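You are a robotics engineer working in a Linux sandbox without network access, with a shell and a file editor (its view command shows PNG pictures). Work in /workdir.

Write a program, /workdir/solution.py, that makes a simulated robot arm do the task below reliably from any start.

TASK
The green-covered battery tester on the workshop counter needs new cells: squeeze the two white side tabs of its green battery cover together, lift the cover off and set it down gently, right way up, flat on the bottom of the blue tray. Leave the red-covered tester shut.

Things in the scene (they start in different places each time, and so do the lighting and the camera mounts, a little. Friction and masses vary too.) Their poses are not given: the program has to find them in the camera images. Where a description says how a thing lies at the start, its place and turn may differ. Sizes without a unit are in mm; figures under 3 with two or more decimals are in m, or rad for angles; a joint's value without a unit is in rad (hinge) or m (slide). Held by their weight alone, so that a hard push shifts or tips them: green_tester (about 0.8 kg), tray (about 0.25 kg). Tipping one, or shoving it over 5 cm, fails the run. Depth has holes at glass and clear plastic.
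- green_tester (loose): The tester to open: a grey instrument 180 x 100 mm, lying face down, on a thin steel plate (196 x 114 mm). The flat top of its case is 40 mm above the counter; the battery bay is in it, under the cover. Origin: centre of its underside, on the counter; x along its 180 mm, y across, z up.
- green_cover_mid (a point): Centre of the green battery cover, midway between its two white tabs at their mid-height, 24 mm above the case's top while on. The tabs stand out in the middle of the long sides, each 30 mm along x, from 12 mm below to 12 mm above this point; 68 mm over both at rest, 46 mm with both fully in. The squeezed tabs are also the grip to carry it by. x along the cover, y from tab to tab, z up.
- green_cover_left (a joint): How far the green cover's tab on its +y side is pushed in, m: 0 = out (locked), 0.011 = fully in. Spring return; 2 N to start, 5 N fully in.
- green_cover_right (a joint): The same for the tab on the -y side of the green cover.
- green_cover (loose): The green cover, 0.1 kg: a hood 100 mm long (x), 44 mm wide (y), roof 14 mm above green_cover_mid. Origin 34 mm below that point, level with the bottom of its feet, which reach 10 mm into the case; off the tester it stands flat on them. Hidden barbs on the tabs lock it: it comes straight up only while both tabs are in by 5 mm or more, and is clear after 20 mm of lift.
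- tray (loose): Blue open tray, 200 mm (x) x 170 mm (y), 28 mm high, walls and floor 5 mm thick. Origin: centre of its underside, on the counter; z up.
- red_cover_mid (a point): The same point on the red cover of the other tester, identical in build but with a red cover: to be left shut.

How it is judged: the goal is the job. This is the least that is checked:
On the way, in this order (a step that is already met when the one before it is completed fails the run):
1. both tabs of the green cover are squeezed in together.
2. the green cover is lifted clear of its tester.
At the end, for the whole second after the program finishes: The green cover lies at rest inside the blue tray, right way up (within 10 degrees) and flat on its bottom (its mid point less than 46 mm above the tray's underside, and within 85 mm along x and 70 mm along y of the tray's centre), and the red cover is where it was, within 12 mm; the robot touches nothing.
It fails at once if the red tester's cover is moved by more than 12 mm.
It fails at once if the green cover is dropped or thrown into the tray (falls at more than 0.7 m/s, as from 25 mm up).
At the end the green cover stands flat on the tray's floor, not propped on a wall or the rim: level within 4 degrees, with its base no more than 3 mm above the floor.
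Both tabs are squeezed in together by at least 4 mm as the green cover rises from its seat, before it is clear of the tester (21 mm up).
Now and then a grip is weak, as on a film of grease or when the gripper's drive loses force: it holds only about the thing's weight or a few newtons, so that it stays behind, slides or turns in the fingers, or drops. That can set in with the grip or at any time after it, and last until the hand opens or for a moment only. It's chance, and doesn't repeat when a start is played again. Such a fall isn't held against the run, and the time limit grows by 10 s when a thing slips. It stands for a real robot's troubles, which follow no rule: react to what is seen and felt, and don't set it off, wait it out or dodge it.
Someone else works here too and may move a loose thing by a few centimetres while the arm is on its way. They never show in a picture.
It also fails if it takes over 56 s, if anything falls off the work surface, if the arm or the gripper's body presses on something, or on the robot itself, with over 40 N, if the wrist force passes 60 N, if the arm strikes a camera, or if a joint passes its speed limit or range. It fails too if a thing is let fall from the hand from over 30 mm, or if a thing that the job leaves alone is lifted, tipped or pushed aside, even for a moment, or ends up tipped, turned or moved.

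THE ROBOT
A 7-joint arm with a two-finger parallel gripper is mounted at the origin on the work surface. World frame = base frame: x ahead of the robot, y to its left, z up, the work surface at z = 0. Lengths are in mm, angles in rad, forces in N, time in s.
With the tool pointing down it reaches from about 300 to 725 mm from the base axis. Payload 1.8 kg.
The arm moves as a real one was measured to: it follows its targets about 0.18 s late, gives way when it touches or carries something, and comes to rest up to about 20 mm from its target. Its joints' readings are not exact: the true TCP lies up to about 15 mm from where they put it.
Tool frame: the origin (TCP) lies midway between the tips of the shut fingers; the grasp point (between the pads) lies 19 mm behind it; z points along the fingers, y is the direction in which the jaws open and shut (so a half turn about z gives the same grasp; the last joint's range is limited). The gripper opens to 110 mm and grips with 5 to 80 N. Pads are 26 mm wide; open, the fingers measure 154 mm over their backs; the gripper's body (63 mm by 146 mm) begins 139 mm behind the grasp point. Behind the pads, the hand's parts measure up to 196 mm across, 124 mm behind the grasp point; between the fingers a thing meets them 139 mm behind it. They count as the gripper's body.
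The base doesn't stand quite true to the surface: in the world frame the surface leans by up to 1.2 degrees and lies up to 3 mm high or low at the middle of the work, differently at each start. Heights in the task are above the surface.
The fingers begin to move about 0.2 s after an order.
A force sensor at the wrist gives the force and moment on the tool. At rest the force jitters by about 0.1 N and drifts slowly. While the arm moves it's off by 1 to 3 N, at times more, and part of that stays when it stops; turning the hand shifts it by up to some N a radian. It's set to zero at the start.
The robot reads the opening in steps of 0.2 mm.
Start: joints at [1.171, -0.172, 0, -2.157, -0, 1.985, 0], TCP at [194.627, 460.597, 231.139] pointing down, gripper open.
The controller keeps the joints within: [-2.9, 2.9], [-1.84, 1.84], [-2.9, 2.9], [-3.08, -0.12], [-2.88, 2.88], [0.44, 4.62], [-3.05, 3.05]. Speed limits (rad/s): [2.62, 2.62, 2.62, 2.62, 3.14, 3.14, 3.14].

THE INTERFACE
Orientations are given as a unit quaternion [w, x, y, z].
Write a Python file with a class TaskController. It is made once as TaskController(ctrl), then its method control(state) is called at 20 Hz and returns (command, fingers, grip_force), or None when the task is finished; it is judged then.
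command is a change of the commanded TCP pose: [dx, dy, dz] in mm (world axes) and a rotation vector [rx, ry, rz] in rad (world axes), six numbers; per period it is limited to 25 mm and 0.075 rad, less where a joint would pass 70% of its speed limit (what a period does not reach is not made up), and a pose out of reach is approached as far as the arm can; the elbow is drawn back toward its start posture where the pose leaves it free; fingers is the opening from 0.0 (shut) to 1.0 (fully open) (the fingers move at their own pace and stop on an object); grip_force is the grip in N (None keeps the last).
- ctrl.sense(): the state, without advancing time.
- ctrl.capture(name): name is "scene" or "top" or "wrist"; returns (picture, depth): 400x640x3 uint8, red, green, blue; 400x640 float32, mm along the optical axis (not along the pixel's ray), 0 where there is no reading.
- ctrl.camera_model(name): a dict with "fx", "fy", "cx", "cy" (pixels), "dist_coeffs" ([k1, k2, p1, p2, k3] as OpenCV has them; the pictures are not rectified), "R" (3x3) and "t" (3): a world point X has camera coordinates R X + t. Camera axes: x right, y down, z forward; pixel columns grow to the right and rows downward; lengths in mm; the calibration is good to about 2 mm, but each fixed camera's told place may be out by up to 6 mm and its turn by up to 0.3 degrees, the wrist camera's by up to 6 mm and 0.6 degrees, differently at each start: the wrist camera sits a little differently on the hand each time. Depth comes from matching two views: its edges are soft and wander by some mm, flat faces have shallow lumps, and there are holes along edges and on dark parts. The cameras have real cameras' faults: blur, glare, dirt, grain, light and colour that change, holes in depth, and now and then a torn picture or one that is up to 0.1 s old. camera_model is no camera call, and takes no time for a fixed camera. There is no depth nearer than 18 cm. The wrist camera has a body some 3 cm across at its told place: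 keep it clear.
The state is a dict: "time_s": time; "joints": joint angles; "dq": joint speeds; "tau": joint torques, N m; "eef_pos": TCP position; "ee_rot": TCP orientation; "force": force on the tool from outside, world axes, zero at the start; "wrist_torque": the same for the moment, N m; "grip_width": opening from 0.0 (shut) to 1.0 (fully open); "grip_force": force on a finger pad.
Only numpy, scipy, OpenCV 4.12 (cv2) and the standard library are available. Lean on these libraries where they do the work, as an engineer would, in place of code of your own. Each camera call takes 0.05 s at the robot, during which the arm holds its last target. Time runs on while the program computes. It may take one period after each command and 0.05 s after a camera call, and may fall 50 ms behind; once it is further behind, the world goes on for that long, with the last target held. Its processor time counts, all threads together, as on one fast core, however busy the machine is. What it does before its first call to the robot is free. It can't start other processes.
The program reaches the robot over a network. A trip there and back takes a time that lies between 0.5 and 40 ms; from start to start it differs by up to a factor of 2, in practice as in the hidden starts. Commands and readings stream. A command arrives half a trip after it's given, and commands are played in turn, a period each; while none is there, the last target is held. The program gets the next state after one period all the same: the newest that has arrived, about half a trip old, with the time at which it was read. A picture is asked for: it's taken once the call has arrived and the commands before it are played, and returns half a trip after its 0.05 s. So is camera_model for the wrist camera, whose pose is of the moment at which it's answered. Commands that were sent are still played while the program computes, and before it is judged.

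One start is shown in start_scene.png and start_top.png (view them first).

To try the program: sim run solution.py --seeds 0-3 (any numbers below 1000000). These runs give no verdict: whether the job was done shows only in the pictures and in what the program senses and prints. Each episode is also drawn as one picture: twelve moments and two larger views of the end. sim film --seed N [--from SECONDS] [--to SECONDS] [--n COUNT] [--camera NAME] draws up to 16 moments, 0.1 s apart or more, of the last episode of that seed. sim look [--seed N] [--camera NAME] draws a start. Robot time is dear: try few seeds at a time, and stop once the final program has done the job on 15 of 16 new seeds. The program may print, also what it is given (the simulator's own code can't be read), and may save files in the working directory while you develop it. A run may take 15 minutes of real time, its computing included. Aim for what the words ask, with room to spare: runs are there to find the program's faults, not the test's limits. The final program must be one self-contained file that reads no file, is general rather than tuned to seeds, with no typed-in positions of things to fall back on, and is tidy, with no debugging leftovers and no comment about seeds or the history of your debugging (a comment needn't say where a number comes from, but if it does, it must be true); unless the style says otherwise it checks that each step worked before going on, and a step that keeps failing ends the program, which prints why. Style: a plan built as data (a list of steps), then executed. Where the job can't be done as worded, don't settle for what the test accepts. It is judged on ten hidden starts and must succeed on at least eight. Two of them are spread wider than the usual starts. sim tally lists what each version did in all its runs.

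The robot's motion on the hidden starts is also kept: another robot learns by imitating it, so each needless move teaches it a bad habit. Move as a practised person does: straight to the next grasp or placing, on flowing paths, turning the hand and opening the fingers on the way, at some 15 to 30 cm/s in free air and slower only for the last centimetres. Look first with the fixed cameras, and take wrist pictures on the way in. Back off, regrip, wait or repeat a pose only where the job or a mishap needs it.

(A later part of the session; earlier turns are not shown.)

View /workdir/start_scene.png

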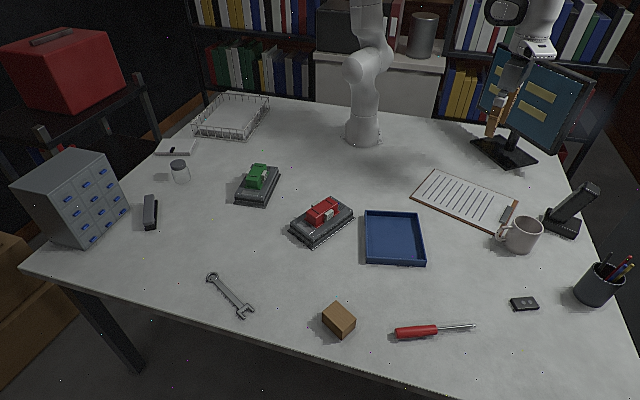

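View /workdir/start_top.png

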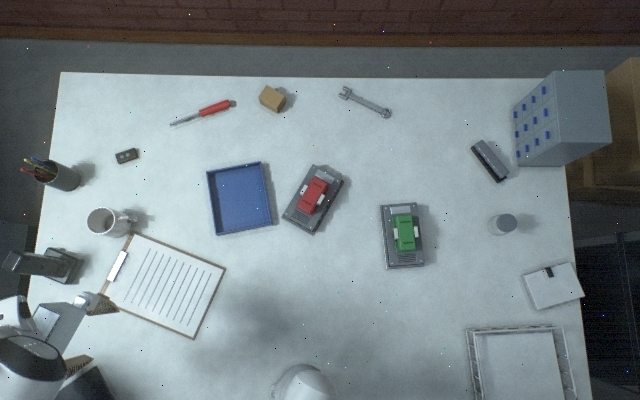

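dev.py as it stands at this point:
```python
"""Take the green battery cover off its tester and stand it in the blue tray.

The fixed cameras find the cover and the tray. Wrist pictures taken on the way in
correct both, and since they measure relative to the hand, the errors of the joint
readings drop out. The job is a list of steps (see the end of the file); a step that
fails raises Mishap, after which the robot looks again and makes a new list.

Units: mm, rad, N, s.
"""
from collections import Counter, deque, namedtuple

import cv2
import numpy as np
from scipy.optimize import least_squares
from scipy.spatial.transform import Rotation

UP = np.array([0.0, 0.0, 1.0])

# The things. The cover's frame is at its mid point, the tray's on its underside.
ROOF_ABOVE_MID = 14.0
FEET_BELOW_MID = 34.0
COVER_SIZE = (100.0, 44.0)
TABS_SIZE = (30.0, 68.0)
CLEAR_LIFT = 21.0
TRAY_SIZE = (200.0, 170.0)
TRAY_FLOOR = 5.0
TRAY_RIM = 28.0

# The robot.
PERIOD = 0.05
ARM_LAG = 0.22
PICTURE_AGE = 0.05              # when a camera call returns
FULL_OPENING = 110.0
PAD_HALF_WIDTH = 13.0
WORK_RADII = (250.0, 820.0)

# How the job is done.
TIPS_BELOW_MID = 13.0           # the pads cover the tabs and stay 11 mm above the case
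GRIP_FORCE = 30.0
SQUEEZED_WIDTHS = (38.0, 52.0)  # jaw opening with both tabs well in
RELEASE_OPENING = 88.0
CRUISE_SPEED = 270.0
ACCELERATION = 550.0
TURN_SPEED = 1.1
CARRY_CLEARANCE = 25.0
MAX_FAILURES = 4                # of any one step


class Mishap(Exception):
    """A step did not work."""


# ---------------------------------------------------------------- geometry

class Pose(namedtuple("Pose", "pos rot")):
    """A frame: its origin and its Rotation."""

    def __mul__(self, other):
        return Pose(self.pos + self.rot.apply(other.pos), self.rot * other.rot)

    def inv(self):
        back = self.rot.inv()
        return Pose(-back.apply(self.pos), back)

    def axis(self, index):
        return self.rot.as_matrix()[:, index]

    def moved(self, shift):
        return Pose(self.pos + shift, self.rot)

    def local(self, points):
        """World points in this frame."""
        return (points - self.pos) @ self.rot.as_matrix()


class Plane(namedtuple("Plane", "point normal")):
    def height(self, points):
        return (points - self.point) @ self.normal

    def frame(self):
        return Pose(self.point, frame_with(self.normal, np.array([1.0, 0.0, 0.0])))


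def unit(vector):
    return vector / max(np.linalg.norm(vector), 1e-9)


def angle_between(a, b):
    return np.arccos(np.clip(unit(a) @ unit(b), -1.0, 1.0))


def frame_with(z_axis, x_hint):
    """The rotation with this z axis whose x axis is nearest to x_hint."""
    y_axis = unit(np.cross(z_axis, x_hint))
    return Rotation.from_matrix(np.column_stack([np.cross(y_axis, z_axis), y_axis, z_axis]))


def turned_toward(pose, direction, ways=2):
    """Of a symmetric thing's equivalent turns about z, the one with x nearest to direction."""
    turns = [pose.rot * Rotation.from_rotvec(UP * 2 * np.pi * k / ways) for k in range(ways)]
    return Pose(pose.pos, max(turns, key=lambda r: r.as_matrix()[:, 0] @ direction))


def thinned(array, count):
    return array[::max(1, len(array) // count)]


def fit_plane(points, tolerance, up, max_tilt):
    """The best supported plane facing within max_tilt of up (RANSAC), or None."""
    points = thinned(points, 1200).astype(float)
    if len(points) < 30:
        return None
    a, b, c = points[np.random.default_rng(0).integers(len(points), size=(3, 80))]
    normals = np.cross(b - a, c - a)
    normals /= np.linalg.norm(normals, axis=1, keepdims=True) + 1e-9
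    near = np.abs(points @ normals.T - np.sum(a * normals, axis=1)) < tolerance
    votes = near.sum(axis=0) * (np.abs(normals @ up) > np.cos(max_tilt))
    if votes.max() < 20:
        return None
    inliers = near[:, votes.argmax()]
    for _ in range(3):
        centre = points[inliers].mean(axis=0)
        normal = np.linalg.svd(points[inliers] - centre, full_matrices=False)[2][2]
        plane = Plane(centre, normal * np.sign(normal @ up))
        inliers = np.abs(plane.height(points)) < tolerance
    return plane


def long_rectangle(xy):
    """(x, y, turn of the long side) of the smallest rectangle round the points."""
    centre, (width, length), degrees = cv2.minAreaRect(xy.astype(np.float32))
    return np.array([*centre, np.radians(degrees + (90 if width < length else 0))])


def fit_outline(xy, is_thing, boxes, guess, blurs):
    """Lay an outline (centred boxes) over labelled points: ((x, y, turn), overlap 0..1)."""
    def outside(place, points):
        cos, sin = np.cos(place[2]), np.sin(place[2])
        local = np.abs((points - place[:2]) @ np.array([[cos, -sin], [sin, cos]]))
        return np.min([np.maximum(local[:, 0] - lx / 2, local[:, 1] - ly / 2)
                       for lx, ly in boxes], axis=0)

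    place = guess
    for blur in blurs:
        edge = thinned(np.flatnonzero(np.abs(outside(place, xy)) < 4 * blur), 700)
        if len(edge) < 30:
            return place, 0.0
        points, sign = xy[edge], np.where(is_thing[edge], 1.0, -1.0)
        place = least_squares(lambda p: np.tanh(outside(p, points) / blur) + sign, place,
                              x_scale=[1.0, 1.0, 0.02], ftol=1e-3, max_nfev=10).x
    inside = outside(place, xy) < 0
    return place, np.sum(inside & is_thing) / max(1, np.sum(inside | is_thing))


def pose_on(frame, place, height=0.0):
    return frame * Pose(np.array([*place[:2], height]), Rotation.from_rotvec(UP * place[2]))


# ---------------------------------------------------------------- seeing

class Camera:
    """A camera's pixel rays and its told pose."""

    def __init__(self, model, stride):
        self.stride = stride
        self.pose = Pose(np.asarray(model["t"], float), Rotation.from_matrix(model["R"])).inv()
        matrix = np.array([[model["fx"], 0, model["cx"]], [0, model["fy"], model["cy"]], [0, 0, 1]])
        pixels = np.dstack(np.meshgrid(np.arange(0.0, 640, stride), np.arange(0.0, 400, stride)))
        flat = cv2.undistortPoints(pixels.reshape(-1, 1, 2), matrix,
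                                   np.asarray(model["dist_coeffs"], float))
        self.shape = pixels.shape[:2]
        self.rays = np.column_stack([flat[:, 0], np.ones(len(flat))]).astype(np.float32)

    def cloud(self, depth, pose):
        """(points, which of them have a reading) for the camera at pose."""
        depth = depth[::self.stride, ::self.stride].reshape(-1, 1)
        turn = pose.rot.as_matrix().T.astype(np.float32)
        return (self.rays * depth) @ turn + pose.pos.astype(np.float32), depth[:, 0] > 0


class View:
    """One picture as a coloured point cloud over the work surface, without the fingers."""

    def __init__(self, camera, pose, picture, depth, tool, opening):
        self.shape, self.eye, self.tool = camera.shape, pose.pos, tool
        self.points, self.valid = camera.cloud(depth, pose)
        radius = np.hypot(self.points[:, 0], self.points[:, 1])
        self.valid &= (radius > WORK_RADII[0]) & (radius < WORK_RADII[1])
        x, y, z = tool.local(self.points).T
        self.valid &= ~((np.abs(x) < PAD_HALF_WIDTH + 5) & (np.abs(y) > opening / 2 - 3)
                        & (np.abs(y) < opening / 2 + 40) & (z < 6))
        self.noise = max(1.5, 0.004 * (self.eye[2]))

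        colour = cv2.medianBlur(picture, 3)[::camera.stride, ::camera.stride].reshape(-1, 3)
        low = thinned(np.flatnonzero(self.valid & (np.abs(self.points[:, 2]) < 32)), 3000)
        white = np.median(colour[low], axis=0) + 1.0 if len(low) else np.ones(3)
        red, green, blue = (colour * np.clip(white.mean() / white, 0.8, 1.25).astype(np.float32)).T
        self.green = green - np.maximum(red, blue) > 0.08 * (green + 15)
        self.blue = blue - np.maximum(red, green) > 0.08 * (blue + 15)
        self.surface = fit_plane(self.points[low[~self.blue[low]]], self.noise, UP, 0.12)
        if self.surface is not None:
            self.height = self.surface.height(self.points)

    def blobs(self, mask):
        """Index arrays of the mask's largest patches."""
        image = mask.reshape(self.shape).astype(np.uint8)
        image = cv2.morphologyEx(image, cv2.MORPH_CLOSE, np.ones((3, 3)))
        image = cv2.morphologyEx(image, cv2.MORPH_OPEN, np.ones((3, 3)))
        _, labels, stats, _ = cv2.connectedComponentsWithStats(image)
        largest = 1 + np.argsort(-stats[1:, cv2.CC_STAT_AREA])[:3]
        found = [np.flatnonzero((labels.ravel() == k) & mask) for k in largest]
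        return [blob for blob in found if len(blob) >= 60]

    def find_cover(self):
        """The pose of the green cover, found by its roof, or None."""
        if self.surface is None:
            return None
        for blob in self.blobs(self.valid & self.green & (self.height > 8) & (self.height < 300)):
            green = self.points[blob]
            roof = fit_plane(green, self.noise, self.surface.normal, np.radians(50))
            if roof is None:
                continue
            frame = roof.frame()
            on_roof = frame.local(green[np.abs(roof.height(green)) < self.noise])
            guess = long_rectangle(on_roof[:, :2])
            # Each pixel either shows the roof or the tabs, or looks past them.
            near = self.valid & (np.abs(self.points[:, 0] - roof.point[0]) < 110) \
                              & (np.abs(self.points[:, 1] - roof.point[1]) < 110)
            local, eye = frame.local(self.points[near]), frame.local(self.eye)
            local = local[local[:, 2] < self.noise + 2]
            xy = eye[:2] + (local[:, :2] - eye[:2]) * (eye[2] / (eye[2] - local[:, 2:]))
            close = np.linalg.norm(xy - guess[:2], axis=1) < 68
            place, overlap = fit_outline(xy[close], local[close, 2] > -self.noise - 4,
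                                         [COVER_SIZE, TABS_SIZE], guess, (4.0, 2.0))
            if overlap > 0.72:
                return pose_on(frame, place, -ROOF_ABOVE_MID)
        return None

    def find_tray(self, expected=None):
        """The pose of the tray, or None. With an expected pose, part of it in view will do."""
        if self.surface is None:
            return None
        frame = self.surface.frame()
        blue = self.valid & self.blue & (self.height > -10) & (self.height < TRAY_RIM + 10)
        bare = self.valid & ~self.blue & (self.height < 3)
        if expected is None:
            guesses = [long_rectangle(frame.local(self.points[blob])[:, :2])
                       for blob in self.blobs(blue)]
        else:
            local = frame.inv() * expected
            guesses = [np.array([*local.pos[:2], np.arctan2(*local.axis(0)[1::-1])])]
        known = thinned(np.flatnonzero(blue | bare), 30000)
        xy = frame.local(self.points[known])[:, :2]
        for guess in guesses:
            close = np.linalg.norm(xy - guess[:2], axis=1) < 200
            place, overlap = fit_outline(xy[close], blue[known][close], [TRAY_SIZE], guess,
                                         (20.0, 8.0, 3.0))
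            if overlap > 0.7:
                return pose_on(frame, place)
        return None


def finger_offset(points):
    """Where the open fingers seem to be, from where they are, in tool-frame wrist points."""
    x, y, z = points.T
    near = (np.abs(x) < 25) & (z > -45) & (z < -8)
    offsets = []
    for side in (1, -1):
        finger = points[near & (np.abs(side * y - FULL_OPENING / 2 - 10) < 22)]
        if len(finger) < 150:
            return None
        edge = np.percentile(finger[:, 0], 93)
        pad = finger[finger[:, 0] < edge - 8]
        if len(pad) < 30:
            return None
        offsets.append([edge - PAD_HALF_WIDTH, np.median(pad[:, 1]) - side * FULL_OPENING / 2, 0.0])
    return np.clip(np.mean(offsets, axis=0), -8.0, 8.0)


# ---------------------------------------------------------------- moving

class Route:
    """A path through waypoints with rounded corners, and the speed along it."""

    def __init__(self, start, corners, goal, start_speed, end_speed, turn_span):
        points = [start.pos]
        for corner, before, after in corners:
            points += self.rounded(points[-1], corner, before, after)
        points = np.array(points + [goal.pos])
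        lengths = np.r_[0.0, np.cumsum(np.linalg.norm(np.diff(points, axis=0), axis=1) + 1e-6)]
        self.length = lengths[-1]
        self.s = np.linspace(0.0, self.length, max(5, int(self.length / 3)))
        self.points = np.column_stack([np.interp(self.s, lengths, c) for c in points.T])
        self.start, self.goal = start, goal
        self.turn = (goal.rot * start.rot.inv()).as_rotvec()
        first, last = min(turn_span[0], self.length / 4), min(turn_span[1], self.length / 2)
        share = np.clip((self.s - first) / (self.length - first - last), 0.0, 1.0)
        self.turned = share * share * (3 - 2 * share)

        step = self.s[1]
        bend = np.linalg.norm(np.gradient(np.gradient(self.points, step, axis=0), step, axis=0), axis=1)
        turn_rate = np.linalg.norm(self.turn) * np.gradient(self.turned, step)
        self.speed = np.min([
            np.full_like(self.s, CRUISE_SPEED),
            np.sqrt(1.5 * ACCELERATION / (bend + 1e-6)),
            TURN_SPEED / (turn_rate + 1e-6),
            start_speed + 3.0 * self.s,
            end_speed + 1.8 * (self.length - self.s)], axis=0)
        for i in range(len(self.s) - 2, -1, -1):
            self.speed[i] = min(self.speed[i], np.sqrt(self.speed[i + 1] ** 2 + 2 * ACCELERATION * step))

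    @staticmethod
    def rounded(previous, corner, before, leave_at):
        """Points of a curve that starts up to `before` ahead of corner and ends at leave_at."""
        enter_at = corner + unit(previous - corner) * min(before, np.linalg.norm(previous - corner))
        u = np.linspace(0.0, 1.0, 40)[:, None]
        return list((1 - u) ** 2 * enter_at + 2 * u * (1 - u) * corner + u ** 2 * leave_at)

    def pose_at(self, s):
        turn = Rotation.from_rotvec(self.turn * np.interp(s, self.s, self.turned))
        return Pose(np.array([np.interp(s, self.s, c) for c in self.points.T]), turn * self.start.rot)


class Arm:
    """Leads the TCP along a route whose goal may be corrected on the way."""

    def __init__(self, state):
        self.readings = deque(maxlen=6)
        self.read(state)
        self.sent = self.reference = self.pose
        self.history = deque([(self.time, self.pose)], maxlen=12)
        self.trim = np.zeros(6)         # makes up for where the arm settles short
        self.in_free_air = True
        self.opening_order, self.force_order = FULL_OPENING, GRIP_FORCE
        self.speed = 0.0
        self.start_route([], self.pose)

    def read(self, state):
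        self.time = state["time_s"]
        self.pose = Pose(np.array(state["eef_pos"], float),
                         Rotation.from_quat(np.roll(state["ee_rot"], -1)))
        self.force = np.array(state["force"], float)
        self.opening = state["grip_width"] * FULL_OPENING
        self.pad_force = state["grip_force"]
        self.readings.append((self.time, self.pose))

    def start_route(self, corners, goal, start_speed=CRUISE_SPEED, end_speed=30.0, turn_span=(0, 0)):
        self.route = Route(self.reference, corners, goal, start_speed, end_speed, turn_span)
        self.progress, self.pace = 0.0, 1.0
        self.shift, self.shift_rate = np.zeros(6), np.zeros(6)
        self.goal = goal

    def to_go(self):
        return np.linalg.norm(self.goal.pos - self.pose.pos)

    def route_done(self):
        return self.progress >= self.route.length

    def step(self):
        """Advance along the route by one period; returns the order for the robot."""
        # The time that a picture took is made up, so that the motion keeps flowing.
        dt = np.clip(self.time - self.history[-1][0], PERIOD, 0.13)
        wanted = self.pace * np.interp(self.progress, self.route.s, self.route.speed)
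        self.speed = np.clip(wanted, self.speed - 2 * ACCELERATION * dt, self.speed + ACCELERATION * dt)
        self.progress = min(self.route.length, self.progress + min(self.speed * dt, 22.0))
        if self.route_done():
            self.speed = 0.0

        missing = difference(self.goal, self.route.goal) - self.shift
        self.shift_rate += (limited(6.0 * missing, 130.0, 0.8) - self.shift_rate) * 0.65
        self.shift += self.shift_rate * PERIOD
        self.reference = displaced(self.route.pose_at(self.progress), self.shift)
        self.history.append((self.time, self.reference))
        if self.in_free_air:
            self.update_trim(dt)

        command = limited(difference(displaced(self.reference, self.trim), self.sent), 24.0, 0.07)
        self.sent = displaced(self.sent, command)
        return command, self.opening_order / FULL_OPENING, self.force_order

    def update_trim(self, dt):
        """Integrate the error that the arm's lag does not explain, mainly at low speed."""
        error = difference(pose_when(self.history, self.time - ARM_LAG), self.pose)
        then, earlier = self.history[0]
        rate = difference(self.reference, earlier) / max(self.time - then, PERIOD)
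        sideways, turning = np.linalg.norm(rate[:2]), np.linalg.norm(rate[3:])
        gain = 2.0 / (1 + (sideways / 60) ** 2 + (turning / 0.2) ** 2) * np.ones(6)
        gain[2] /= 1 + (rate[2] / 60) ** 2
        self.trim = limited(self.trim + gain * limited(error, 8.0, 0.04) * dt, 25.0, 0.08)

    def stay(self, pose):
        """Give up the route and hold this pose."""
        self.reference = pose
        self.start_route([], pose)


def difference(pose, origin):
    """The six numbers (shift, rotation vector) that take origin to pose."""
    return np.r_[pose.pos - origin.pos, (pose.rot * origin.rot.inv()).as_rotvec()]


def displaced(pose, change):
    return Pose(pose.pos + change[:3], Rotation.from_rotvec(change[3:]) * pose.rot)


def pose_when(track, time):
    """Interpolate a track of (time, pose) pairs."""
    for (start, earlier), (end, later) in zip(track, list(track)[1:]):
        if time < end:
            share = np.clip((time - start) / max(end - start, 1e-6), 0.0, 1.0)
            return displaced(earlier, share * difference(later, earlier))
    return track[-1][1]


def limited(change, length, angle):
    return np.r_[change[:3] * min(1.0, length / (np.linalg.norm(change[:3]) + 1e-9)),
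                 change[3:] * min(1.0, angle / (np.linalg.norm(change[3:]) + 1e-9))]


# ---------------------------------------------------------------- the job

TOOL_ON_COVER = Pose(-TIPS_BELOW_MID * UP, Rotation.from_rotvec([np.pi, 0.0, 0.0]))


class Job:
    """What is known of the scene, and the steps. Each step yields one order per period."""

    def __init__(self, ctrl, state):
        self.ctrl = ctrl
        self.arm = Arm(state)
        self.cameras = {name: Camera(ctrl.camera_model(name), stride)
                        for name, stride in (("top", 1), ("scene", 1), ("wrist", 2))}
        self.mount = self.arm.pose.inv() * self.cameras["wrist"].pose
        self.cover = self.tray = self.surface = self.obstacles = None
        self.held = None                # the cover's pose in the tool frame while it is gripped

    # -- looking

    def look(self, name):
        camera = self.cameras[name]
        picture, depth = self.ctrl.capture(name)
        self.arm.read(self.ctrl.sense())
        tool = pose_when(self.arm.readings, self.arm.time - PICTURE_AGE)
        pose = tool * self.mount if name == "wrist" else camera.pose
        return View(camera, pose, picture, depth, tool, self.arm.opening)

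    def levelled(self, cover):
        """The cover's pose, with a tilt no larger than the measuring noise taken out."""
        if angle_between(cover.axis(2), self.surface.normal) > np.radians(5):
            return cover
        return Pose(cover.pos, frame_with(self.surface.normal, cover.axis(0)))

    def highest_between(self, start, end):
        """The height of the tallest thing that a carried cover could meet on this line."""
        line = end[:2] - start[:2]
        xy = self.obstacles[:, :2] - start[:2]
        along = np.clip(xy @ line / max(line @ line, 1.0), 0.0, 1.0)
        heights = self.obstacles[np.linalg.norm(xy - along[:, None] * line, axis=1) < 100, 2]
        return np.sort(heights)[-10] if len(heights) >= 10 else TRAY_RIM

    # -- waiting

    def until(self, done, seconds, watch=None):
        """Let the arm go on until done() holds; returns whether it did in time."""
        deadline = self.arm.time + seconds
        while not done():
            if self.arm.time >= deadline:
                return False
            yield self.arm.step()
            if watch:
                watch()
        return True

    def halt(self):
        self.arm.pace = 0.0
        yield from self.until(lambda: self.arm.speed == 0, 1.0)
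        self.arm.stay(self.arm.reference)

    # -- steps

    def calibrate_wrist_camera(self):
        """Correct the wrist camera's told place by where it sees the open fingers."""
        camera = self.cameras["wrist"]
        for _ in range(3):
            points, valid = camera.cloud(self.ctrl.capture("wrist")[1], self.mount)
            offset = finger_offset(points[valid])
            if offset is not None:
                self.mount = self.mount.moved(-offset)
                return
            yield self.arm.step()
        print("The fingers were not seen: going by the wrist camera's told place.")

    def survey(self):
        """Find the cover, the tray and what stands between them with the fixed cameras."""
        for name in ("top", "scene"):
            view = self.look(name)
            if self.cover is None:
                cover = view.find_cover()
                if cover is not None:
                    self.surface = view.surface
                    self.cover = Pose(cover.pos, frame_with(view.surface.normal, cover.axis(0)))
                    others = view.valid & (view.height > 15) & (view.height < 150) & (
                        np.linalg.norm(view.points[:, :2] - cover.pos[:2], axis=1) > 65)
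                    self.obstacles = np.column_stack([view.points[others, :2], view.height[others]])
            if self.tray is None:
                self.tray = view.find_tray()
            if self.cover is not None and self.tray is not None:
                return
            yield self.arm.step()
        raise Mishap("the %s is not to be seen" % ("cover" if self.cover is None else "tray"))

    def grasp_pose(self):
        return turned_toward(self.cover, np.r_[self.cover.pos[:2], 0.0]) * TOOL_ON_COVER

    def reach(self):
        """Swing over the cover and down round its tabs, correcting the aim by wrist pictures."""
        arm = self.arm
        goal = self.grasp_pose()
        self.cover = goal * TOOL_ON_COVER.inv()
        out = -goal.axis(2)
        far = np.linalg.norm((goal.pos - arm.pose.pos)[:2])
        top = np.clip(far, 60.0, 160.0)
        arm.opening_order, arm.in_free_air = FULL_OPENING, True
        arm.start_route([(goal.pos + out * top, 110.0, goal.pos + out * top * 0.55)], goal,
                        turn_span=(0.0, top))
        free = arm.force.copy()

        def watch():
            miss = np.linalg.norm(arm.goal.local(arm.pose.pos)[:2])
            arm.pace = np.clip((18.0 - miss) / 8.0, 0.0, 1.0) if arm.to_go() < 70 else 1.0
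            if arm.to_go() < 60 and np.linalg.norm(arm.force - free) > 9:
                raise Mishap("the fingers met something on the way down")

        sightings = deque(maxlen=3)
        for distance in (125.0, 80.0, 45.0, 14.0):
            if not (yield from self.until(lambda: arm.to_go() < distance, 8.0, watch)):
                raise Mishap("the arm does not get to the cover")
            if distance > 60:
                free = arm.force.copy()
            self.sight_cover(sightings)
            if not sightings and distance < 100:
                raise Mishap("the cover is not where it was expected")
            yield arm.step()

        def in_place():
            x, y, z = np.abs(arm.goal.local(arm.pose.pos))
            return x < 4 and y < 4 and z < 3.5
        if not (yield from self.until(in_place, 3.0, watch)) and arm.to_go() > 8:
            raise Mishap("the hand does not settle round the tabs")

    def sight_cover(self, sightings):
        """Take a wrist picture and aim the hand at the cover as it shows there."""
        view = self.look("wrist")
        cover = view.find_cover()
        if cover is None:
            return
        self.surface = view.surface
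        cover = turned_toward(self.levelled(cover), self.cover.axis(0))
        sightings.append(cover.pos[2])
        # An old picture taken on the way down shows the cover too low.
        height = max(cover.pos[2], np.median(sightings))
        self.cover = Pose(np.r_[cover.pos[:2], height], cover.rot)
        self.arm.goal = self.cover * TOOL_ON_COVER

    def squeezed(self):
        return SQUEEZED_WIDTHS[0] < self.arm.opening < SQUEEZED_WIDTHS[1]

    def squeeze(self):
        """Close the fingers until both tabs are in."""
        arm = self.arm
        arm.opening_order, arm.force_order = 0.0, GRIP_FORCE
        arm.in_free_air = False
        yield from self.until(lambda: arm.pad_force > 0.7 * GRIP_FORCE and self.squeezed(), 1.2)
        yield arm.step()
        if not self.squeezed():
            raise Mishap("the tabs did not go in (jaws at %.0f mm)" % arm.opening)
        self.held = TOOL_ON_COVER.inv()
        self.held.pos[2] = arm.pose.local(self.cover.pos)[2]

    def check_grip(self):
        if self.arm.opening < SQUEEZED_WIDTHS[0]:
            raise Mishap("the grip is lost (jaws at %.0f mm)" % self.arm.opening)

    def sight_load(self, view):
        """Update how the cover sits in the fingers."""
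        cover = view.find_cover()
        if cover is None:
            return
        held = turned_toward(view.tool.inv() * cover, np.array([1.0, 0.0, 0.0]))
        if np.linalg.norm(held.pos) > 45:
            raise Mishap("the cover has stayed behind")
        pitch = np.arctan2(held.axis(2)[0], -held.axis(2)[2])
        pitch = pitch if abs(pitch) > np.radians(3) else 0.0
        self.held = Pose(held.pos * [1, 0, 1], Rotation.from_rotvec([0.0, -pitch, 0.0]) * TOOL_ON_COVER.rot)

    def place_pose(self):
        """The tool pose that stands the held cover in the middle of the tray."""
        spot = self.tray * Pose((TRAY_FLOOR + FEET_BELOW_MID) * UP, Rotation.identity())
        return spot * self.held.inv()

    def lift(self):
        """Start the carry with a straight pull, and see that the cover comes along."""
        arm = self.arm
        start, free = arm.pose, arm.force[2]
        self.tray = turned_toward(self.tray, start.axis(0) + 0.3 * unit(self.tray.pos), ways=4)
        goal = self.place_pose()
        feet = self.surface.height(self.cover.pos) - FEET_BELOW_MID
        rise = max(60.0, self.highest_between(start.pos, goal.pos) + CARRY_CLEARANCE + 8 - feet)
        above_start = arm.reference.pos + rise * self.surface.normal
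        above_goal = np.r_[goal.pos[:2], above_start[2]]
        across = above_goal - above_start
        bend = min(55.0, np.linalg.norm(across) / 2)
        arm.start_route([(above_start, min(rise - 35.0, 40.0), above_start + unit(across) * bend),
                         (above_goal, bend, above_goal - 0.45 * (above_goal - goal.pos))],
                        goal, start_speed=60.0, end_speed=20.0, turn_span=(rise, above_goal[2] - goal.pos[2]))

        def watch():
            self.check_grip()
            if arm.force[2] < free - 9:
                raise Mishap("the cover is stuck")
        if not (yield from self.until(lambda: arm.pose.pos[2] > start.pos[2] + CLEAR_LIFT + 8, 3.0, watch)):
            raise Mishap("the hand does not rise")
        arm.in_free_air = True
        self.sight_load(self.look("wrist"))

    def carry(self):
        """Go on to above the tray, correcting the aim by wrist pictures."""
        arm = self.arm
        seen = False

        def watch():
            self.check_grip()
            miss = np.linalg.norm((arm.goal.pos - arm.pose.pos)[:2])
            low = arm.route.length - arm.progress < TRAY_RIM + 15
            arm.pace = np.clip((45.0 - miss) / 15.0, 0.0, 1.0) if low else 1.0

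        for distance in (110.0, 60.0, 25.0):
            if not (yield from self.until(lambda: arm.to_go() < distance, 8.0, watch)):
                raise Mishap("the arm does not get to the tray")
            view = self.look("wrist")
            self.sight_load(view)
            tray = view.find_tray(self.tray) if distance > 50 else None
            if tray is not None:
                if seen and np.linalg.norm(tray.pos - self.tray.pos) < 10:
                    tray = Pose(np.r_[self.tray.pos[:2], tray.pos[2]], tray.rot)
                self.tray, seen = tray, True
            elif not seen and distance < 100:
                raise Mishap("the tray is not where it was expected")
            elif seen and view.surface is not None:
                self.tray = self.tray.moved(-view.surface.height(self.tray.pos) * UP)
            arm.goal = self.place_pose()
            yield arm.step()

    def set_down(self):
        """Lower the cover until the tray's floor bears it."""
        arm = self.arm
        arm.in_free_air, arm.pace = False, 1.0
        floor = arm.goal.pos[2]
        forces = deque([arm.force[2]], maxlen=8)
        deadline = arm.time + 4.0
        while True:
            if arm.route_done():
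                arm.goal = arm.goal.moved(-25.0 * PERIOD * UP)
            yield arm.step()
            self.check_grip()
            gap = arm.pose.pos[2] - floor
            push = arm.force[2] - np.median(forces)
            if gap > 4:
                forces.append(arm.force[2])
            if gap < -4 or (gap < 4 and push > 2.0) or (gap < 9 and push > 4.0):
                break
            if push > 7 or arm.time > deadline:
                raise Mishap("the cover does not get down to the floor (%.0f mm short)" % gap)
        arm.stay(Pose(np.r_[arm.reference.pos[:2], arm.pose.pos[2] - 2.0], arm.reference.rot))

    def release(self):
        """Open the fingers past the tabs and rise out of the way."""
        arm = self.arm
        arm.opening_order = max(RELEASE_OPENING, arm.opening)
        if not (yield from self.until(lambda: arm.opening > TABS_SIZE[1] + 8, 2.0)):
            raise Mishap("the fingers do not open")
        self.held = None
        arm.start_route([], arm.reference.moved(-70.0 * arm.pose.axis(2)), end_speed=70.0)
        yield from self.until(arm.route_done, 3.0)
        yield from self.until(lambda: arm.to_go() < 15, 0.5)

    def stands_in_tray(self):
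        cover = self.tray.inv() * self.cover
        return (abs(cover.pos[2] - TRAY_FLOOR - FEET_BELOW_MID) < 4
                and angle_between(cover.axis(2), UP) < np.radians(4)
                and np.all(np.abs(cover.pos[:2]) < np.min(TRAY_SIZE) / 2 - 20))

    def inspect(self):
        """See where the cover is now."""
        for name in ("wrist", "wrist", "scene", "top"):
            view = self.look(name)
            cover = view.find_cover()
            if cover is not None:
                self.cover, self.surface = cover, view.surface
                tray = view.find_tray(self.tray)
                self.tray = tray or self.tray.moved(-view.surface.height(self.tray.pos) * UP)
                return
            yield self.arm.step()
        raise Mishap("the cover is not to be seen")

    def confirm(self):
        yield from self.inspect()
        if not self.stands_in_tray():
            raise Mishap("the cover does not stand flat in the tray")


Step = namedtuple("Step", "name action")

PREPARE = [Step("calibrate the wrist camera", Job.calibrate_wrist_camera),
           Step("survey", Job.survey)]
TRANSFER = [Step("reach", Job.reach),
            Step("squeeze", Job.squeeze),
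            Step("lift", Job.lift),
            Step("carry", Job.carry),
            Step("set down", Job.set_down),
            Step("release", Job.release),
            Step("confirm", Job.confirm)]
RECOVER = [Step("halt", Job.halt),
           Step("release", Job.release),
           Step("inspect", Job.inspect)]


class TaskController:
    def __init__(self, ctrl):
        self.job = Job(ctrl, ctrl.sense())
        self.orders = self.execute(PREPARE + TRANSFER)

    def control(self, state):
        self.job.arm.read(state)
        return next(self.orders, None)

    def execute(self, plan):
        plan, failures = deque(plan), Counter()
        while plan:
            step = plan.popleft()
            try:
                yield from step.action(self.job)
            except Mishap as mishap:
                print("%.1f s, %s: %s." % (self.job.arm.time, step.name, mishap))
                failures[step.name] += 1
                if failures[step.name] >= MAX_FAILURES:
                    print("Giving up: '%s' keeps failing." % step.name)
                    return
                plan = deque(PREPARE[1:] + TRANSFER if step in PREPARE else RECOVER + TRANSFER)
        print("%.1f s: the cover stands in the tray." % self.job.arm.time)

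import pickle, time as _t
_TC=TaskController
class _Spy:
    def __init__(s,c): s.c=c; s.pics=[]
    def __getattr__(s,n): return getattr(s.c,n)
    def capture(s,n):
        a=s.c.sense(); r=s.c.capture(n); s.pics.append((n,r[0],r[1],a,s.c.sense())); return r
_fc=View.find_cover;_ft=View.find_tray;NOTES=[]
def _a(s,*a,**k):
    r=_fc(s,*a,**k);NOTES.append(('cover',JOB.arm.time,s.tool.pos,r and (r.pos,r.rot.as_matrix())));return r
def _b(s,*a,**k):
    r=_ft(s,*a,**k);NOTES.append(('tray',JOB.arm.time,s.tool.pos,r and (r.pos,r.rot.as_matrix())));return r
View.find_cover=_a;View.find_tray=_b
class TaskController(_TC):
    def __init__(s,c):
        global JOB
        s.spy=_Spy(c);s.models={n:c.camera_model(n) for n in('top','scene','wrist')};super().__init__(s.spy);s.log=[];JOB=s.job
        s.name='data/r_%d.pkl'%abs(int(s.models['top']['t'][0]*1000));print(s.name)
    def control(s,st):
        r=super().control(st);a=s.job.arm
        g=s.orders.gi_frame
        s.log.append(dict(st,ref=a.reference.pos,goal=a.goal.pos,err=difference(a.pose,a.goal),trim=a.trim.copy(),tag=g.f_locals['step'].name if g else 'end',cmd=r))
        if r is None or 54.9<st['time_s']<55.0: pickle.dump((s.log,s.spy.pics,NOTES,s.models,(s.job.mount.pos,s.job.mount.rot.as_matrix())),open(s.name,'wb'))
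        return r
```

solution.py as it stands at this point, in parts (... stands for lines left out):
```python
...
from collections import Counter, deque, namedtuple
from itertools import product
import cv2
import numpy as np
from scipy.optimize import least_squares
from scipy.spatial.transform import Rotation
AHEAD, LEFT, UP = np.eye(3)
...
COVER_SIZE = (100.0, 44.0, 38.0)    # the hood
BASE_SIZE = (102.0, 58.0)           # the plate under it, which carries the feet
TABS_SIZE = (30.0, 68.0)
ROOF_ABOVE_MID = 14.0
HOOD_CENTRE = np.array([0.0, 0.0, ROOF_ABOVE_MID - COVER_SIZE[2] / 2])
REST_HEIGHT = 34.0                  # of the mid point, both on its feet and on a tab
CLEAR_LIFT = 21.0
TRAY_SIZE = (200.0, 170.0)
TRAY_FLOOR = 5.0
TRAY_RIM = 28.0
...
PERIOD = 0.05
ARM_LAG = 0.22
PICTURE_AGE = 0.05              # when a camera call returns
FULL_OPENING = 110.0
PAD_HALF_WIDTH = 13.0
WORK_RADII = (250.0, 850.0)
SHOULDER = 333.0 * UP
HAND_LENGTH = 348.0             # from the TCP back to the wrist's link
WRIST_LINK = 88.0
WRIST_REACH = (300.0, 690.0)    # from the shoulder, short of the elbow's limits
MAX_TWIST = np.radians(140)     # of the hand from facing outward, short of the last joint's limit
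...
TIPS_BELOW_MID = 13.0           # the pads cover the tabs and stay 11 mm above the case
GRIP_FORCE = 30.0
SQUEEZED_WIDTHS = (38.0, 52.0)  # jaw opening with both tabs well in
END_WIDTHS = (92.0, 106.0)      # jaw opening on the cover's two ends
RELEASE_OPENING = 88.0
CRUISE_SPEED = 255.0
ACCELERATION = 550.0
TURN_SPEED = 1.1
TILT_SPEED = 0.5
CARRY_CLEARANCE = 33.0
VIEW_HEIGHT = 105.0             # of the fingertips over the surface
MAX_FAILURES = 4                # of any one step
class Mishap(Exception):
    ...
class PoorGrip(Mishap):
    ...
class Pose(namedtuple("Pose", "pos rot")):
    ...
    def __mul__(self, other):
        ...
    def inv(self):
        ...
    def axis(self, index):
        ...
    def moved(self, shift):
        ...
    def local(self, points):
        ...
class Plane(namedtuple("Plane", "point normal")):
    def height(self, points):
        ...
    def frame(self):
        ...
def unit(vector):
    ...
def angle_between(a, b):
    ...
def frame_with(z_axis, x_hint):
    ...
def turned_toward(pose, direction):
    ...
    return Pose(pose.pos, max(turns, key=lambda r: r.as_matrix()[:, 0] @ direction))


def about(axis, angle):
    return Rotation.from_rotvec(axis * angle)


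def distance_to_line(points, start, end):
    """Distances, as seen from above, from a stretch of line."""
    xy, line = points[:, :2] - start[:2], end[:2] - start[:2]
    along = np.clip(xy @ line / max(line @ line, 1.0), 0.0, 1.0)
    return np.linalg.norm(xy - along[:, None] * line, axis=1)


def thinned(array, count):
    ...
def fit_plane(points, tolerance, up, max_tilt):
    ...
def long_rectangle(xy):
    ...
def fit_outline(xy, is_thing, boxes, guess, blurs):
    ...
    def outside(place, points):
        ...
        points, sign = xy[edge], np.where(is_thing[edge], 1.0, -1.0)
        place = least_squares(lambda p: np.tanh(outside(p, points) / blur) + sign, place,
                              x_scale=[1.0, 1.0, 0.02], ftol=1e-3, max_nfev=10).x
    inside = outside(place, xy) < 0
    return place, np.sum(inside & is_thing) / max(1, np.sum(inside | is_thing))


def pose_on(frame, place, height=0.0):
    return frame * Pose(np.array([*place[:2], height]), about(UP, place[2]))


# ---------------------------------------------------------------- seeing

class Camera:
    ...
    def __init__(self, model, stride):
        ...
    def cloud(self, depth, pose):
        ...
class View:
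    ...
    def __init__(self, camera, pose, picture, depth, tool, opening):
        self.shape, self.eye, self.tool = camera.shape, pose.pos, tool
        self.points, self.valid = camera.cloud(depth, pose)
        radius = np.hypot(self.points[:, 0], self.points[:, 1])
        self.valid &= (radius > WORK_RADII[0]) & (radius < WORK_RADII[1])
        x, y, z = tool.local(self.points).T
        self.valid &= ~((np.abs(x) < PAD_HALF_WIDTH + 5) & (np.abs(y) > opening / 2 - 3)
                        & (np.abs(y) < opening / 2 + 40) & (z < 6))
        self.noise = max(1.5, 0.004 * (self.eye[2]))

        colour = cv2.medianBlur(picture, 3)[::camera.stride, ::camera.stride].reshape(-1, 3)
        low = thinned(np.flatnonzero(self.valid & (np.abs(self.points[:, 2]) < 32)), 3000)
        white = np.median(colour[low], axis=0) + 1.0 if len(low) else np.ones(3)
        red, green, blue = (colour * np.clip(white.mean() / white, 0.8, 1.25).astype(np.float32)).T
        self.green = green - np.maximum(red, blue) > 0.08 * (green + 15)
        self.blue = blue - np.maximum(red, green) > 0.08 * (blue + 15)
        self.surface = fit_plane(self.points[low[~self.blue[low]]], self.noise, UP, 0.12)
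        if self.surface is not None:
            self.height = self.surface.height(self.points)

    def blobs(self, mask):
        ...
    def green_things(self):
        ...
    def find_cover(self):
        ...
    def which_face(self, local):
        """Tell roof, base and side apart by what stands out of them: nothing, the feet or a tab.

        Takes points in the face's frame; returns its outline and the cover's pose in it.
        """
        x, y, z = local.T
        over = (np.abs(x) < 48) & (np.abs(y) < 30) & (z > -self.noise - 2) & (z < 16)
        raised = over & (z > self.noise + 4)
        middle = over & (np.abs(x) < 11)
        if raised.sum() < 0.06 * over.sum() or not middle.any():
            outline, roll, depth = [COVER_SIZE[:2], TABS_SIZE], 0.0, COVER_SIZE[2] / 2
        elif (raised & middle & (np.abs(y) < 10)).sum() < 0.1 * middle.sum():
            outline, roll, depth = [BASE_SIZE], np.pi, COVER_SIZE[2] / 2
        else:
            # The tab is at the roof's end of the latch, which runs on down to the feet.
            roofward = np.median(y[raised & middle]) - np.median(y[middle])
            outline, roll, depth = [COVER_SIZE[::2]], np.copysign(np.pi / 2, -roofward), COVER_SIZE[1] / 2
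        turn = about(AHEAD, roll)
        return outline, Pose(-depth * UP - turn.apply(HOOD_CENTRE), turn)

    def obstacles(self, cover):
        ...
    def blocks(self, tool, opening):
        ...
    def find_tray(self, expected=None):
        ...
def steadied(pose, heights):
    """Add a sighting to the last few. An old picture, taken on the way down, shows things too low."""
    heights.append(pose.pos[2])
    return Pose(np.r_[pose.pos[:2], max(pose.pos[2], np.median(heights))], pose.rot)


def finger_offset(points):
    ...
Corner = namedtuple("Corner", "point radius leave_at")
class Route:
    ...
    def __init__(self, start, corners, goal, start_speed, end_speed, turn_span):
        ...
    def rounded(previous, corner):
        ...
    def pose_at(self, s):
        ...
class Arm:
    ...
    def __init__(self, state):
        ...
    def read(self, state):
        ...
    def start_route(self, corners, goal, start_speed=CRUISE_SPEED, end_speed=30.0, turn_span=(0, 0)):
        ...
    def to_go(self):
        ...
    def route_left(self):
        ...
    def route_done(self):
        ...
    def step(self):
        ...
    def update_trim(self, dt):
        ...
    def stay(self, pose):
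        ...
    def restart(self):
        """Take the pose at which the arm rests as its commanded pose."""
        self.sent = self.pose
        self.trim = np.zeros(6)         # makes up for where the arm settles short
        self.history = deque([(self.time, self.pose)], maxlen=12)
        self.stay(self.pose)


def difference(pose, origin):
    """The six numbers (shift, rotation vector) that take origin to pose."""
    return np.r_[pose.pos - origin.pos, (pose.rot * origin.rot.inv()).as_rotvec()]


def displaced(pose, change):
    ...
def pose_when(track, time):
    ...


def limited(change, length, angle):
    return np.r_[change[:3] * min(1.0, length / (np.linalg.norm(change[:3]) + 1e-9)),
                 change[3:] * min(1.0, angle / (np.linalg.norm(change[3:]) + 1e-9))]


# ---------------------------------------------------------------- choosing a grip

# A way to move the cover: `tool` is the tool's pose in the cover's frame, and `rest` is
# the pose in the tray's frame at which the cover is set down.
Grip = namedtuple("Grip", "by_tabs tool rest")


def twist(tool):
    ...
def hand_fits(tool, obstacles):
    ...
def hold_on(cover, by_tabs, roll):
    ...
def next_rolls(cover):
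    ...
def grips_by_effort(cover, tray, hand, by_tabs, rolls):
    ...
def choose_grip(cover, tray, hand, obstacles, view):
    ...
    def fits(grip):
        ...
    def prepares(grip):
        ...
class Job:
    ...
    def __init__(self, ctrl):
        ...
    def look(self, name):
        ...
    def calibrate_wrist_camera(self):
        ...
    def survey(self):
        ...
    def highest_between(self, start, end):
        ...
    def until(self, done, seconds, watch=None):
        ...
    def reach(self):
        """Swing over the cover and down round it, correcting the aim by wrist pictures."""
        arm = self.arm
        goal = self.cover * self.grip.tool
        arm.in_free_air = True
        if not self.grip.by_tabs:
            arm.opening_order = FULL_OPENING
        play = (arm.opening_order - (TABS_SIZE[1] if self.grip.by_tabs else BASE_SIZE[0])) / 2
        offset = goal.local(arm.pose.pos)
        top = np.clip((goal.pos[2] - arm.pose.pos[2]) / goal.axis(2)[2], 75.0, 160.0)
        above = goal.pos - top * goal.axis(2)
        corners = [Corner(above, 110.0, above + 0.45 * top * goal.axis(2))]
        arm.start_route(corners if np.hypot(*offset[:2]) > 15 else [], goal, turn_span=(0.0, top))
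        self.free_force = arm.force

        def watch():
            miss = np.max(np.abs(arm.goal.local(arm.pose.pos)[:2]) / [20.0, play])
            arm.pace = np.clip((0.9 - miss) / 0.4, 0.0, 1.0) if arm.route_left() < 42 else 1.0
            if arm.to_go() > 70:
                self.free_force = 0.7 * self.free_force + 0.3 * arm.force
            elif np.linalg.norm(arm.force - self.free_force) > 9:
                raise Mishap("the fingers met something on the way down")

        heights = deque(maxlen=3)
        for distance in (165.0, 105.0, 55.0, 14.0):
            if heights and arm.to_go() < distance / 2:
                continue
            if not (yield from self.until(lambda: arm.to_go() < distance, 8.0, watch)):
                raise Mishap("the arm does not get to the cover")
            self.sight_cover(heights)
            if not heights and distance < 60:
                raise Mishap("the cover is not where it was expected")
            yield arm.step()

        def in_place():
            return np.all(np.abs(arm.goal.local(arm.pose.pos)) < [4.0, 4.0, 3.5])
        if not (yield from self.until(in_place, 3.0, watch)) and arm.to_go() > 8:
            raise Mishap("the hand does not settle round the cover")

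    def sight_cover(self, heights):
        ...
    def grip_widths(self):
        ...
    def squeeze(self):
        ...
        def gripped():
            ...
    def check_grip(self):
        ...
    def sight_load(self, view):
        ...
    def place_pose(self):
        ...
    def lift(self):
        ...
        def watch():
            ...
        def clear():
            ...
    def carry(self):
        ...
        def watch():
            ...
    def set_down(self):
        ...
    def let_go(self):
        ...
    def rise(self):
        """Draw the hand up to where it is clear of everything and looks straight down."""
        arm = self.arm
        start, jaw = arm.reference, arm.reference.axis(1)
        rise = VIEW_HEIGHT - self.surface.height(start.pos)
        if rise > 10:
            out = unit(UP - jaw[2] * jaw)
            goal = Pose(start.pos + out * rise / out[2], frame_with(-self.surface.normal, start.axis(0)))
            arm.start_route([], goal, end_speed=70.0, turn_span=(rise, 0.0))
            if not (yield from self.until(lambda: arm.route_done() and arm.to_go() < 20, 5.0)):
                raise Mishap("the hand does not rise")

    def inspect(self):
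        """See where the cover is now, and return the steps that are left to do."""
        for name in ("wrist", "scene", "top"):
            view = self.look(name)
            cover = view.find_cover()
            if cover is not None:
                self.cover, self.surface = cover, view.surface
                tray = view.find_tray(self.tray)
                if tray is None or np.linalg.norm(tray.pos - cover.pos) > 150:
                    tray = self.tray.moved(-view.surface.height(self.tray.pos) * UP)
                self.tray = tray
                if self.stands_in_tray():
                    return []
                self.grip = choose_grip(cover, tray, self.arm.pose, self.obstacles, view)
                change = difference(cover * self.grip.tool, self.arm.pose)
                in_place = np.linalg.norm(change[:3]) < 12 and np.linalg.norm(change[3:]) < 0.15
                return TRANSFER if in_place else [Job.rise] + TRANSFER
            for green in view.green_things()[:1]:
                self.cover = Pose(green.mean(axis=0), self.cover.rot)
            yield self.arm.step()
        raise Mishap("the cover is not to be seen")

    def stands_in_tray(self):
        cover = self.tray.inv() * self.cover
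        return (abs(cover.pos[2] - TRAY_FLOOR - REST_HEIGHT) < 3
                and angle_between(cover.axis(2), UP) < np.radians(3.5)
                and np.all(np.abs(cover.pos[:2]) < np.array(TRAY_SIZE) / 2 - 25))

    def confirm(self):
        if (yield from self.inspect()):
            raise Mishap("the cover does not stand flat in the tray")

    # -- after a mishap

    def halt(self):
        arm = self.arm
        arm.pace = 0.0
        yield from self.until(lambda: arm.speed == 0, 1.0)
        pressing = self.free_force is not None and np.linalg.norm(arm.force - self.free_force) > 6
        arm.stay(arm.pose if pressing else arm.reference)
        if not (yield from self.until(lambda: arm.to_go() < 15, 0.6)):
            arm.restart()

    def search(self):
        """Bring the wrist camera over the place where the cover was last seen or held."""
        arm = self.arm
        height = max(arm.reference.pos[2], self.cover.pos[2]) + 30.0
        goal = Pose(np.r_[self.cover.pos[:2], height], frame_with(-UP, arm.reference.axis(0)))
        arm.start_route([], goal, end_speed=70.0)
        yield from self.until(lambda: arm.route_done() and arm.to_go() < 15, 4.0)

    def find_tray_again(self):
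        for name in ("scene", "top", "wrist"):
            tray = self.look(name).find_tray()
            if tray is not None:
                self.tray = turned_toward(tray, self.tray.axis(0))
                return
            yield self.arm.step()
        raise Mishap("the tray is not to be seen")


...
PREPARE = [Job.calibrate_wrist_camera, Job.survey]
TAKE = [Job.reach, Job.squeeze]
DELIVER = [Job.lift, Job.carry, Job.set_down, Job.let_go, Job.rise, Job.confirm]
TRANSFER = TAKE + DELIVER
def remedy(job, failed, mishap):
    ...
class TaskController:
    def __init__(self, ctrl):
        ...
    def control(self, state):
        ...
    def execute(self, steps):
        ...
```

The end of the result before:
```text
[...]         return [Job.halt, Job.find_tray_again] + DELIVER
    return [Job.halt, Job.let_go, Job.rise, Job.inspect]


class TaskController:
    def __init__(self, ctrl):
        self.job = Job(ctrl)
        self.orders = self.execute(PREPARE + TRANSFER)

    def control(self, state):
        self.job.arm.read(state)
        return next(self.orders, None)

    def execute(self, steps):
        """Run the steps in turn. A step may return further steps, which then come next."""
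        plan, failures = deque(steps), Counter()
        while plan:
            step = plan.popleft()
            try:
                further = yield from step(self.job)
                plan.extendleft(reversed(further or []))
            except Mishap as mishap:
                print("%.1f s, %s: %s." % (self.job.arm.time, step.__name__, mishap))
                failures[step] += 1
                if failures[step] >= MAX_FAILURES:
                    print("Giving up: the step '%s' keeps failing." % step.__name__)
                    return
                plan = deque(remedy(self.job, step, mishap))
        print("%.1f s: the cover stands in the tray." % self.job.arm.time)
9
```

```bash
cd /workdir; python3 - <<'E'
s=open('solution.py').read()
def rep(a,b):
    global s
    assert s.count(a)==1,(s.count(a),a)
    s=s.replace(a,b)
rep('''        offset = goal.local(arm.pose.pos)
        top = np.clip((goal.pos[2] - arm.pose.pos[2]) / goal.axis(2)[2], 75.0, 160.0)
        above = goal.pos - top * goal.axis(2)
        corners = [Corner(above, 110.0, above + 0.45 * top * goal.axis(2))]
        arm.start_route(corners if np.hypot(*offset[:2]) > 15 else [], goal, turn_span=(0.0, top))
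''','''        out = -goal.axis(2)
        top = np.clip((arm.pose.pos[2] - goal.pos[2]) / out[2], 50.0, 160.0)
        corner = Corner(goal.pos + top * out, 110.0, goal.pos + max(40.0, 0.55 * top) * out)
        already_there = np.linalg.norm(goal.pos - arm.pose.pos) < 15
        arm.start_route([] if already_there else [corner], goal, turn_span=(0.0, top))
''')
rep("np.linalg.norm(change[:3]) < 12 and","np.linalg.norm(change[:3]) < 8 and")
rep('''def pose_on(frame, place, height=0.0):
    return frame * Pose(np.array([*place[:2], height]), about(UP, place[2]))''','''def pose_on(frame, place):
    """The pose at (x, y, turn) in the frame's plane."""
    return frame * Pose(np.array([*place[:2], 0.0]), about(UP, place[2]))''')
rep("        self.noise = max(1.5, 0.004 * (self.eye[2]))\n\n","        self.noise = max(1.5, 0.004 * self.eye[2])      # of the depth, which grows with range\n\n        # Colours are balanced on the surface, since the light changes.\n")
rep('''            outline, roll, depth = [COVER_SIZE[::2]], np.copysign(np.pi / 2, -roofward), COVER_SIZE[1] / 2
''','''            roll = np.copysign(np.pi / 2, -roofward)
            outline, depth = [COVER_SIZE[::2]], COVER_SIZE[1] / 2
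''')
rep("Add a sighting to the last few. An old picture, taken on the way down, shows things too low.","Add a sighting to the last few. On the way down, an old picture shows things too low.")
rep('''            goal = Pose(start.pos + out * rise / out[2], frame_with(-self.surface.normal, start.axis(0)))
''','''            down = frame_with(-self.surface.normal, start.axis(0))
            goal = Pose(start.pos + out * rise / out[2], down)
''')
i=s.index("def difference(");j=s.index("# ---------------------------------------------------------------- choosing")
blk=s[i:j];s=s[:i]+s[j:]
rep("def distance_to_line(",blk+"def distance_to_line(")
rep('''    def confirm(self):
''','''    def confirm(self):
        """Check the result with a last picture."""
''')
rep('''    def halt(self):
''','''    def halt(self):
        """Brake, and stop pressing on whatever is in the way."""
''')
rep('''    def find_tray_again(self):
''','''    def find_tray_again(self):
        """Look for the tray afresh, with the cover still in the hand."""
''')
open('solution.py','w').write(s)
E
awk 'length>100{print NR": "$0}' solution.py; sed -n '/^def finger_offset/,/^# ------.* choosing/p' solution.py
```

```text
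403:         bend = np.linalg.norm(np.gradient(np.gradient(self.points, step, axis=0), step, axis=0), axis=1)
412:             self.speed[i] = min(self.speed[i], np.sqrt(self.speed[i + 1] ** 2 + 2 * ACCELERATION * step))
419:         return list((1 - u) ** 2 * enter_at + 2 * u * (1 - u) * corner.point + u ** 2 * corner.leave_at)
423:         return Pose(np.array([np.interp(s, self.s, c) for c in self.points.T]), turn * self.start.rot)
446:     def start_route(self, corners, goal, start_speed=CRUISE_SPEED, end_speed=30.0, turn_span=(0, 0)):
469:         self.speed = np.clip(wanted, self.speed - 2 * ACCELERATION * dt, self.speed + ACCELERATION * dt)
def finger_offset(points):
    """Where the open fingers seem to be, from where they are, in tool-frame wrist points."""
    x, y, z = points.T
    near = (np.abs(x) < 25) & (z > -45) & (z < -8)
    offsets = []
    for side in (1, -1):
        finger = points[near & (np.abs(side * y - FULL_OPENING / 2 - 10) < 22)]
        if len(finger) < 150:
            return None
        edge = np.percentile(finger[:, 0], 93)
        pad = finger[finger[:, 0] < edge - 8]
        if len(pad) < 30:
            return None
        offsets.append([edge - PAD_HALF_WIDTH, np.median(pad[:, 1]) - side * FULL_OPENING / 2, 0.0])
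    return np.clip(np.mean(offsets, axis=0), -8.0, 8.0)


# ---------------------------------------------------------------- moving

# A route turns off up to `radius` before the point, and is straight again at `leave_at`.
Corner = namedtuple("Corner", "point radius leave_at")


class Route:
    """A path through waypoints with rounded corners, and the speed along it."""

    def __init__(self, start, corners, goal, start_speed, end_speed, turn_span):
        points = [start.pos]
        for corner in corners:
            points += self.rounded(points[-1], corner)
        points = np.array(points + [goal.pos])
        lengths = np.r_[0.0, np.cumsum(np.linalg.norm(np.diff(points, axis=0), axis=1) + 1e-6)]
        self.length = lengths[-1]
        self.s = np.linspace(0.0, self.length, max(5, int(self.length / 3)))
        self.points = np.column_stack([np.interp(self.s, lengths, c) for c in points.T])
        self.start, self.goal = start, goal
        self.turn = (goal.rot * start.rot.inv()).as_rotvec()
        first, last = min(turn_span[0], self.length / 4), min(turn_span[1], self.length / 2)
        share = np.clip((self.s - first) / (self.length - first - last), 0.0, 1.0)
        self.turned = share * share * (3 - 2 * share)

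        step = self.s[1]
        bend = np.linalg.norm(np.gradient(np.gradient(self.points, step, axis=0), step, axis=0), axis=1)
        turn_time = np.linalg.norm(self.turn / [TILT_SPEED, TILT_SPEED, TURN_SPEED])
        self.speed = np.min([
            np.full_like(self.s, CRUISE_SPEED),
            np.sqrt(1.5 * ACCELERATION / (bend + 1e-6)),
            1.0 / (turn_time * np.gradient(self.turned, step) + 1e-6),
            start_speed + 3.0 * self.s,
            end_speed + 1.8 * (self.length - self.s)], axis=0)
        for i in range(len(self.s) - 2, -1, -1):
            self.speed[i] = min(self.speed[i], np.sqrt(self.speed[i + 1] ** 2 + 2 * ACCELERATION * step))

    @staticmethod
    def rounded(previous, corner):
        back = previous - corner.point
        enter_at = corner.point + unit(back) * min(corner.radius, np.linalg.norm(back))
        u = np.linspace(0.0, 1.0, 40)[:, None]
        return list((1 - u) ** 2 * enter_at + 2 * u * (1 - u) * corner.point + u ** 2 * corner.leave_at)

    def pose_at(self, s):
        turn = Rotation.from_rotvec(self.turn * np.interp(s, self.s, self.turned))
        return Pose(np.array([np.interp(s, self.s, c) for c in self.points.T]), turn * self.start.rot)


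class Arm:
    """Leads the TCP along a route whose goal may be corrected on the way."""

    def __init__(self, state):
        self.readings = deque(maxlen=6)
        self.read(state)
        self.in_free_air = True
        self.opening_order, self.force_order = FULL_OPENING, GRIP_FORCE
        self.speed = 0.0
        self.restart()

    def read(self, state):
        self.time = state["time_s"]
        self.pose = Pose(np.array(state["eef_pos"], float),
                         Rotation.from_quat(np.roll(state["ee_rot"], -1)))
        self.force = np.array(state["force"], float)
        self.opening = state["grip_width"] * FULL_OPENING
        self.pad_force = state["grip_force"]
        self.readings.append((self.time, self.pose))

    def start_route(self, corners, goal, start_speed=CRUISE_SPEED, end_speed=30.0, turn_span=(0, 0)):
        self.route = Route(self.reference, corners, goal, start_speed, end_speed, turn_span)
        self.progress, self.pace = 0.0, 1.0
        self.shift, self.shift_rate = np.zeros(6), np.zeros(6)
        self.goal = goal

    def to_go(self):
        return max(np.linalg.norm(self.goal.pos - self.pose.pos), self.route_left())

    def route_left(self):
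        return self.route.length - self.progress

    def route_done(self):
        return self.route_left() <= 0

    def step(self):
        """Advance along the route by one period; returns the order for the robot."""
        # The time that a picture took is made up, so that the motion keeps flowing.
        dt = np.clip(self.time - self.history[-1][0], PERIOD, 0.13)
        missing = difference(self.goal, self.route.goal) - self.shift
        # While the goal is being corrected by a lot, the route waits for the correction.
        pace = min(self.pace, np.clip(1.6 - np.hypot(*missing[:2]) / 25.0, 0.2, 1.0))
        wanted = pace * np.interp(self.progress, self.route.s, self.route.speed)
        self.speed = np.clip(wanted, self.speed - 2 * ACCELERATION * dt, self.speed + ACCELERATION * dt)
        self.progress = min(self.route.length, self.progress + min(self.speed * dt, 22.0))
        if self.route_done():
            self.speed = 0.0

        self.shift_rate += (limited(6.0 * missing, 130.0, 0.8) - self.shift_rate) * 0.65
        self.shift += self.shift_rate * PERIOD
        self.reference = displaced(self.route.pose_at(self.progress), self.shift)
        self.history.append((self.time, self.reference))
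        if self.in_free_air:
            self.update_trim(dt)

        command = limited(difference(displaced(self.reference, self.trim), self.sent), 24.0, 0.07)
        self.sent = displaced(self.sent, command)
        return command, self.opening_order / FULL_OPENING, self.force_order

    def update_trim(self, dt):
        """Integrate the error that the arm's lag does not explain, mainly at low speed."""
        error = difference(pose_when(self.history, self.time - ARM_LAG), self.pose)
        then, earlier = self.history[0]
        rate = difference(self.reference, earlier) / max(self.time - then, PERIOD)
        sideways, turning = np.linalg.norm(rate[:2]), np.linalg.norm(rate[3:])
        gain = 2.0 / (1 + (sideways / 60) ** 2 + (turning / 0.2) ** 2) * np.ones(6)
        gain[2] /= 1 + (rate[2] / 60) ** 2
        self.trim = limited(self.trim + gain * limited(error, 8.0, 0.04) * dt, 35.0, 0.12)

    def stay(self, pose):
        """Give up the route and hold this pose."""
        self.reference = pose
        self.start_route([], pose)

    def restart(self):
        """Take the pose at which the arm rests as its commanded pose."""
        self.sent = self.pose
        self.trim = np.zeros(6)         # makes up for where the arm settles short
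        self.history = deque([(self.time, self.pose)], maxlen=12)
        self.stay(self.pose)


# ---------------------------------------------------------------- choosing a grip
```

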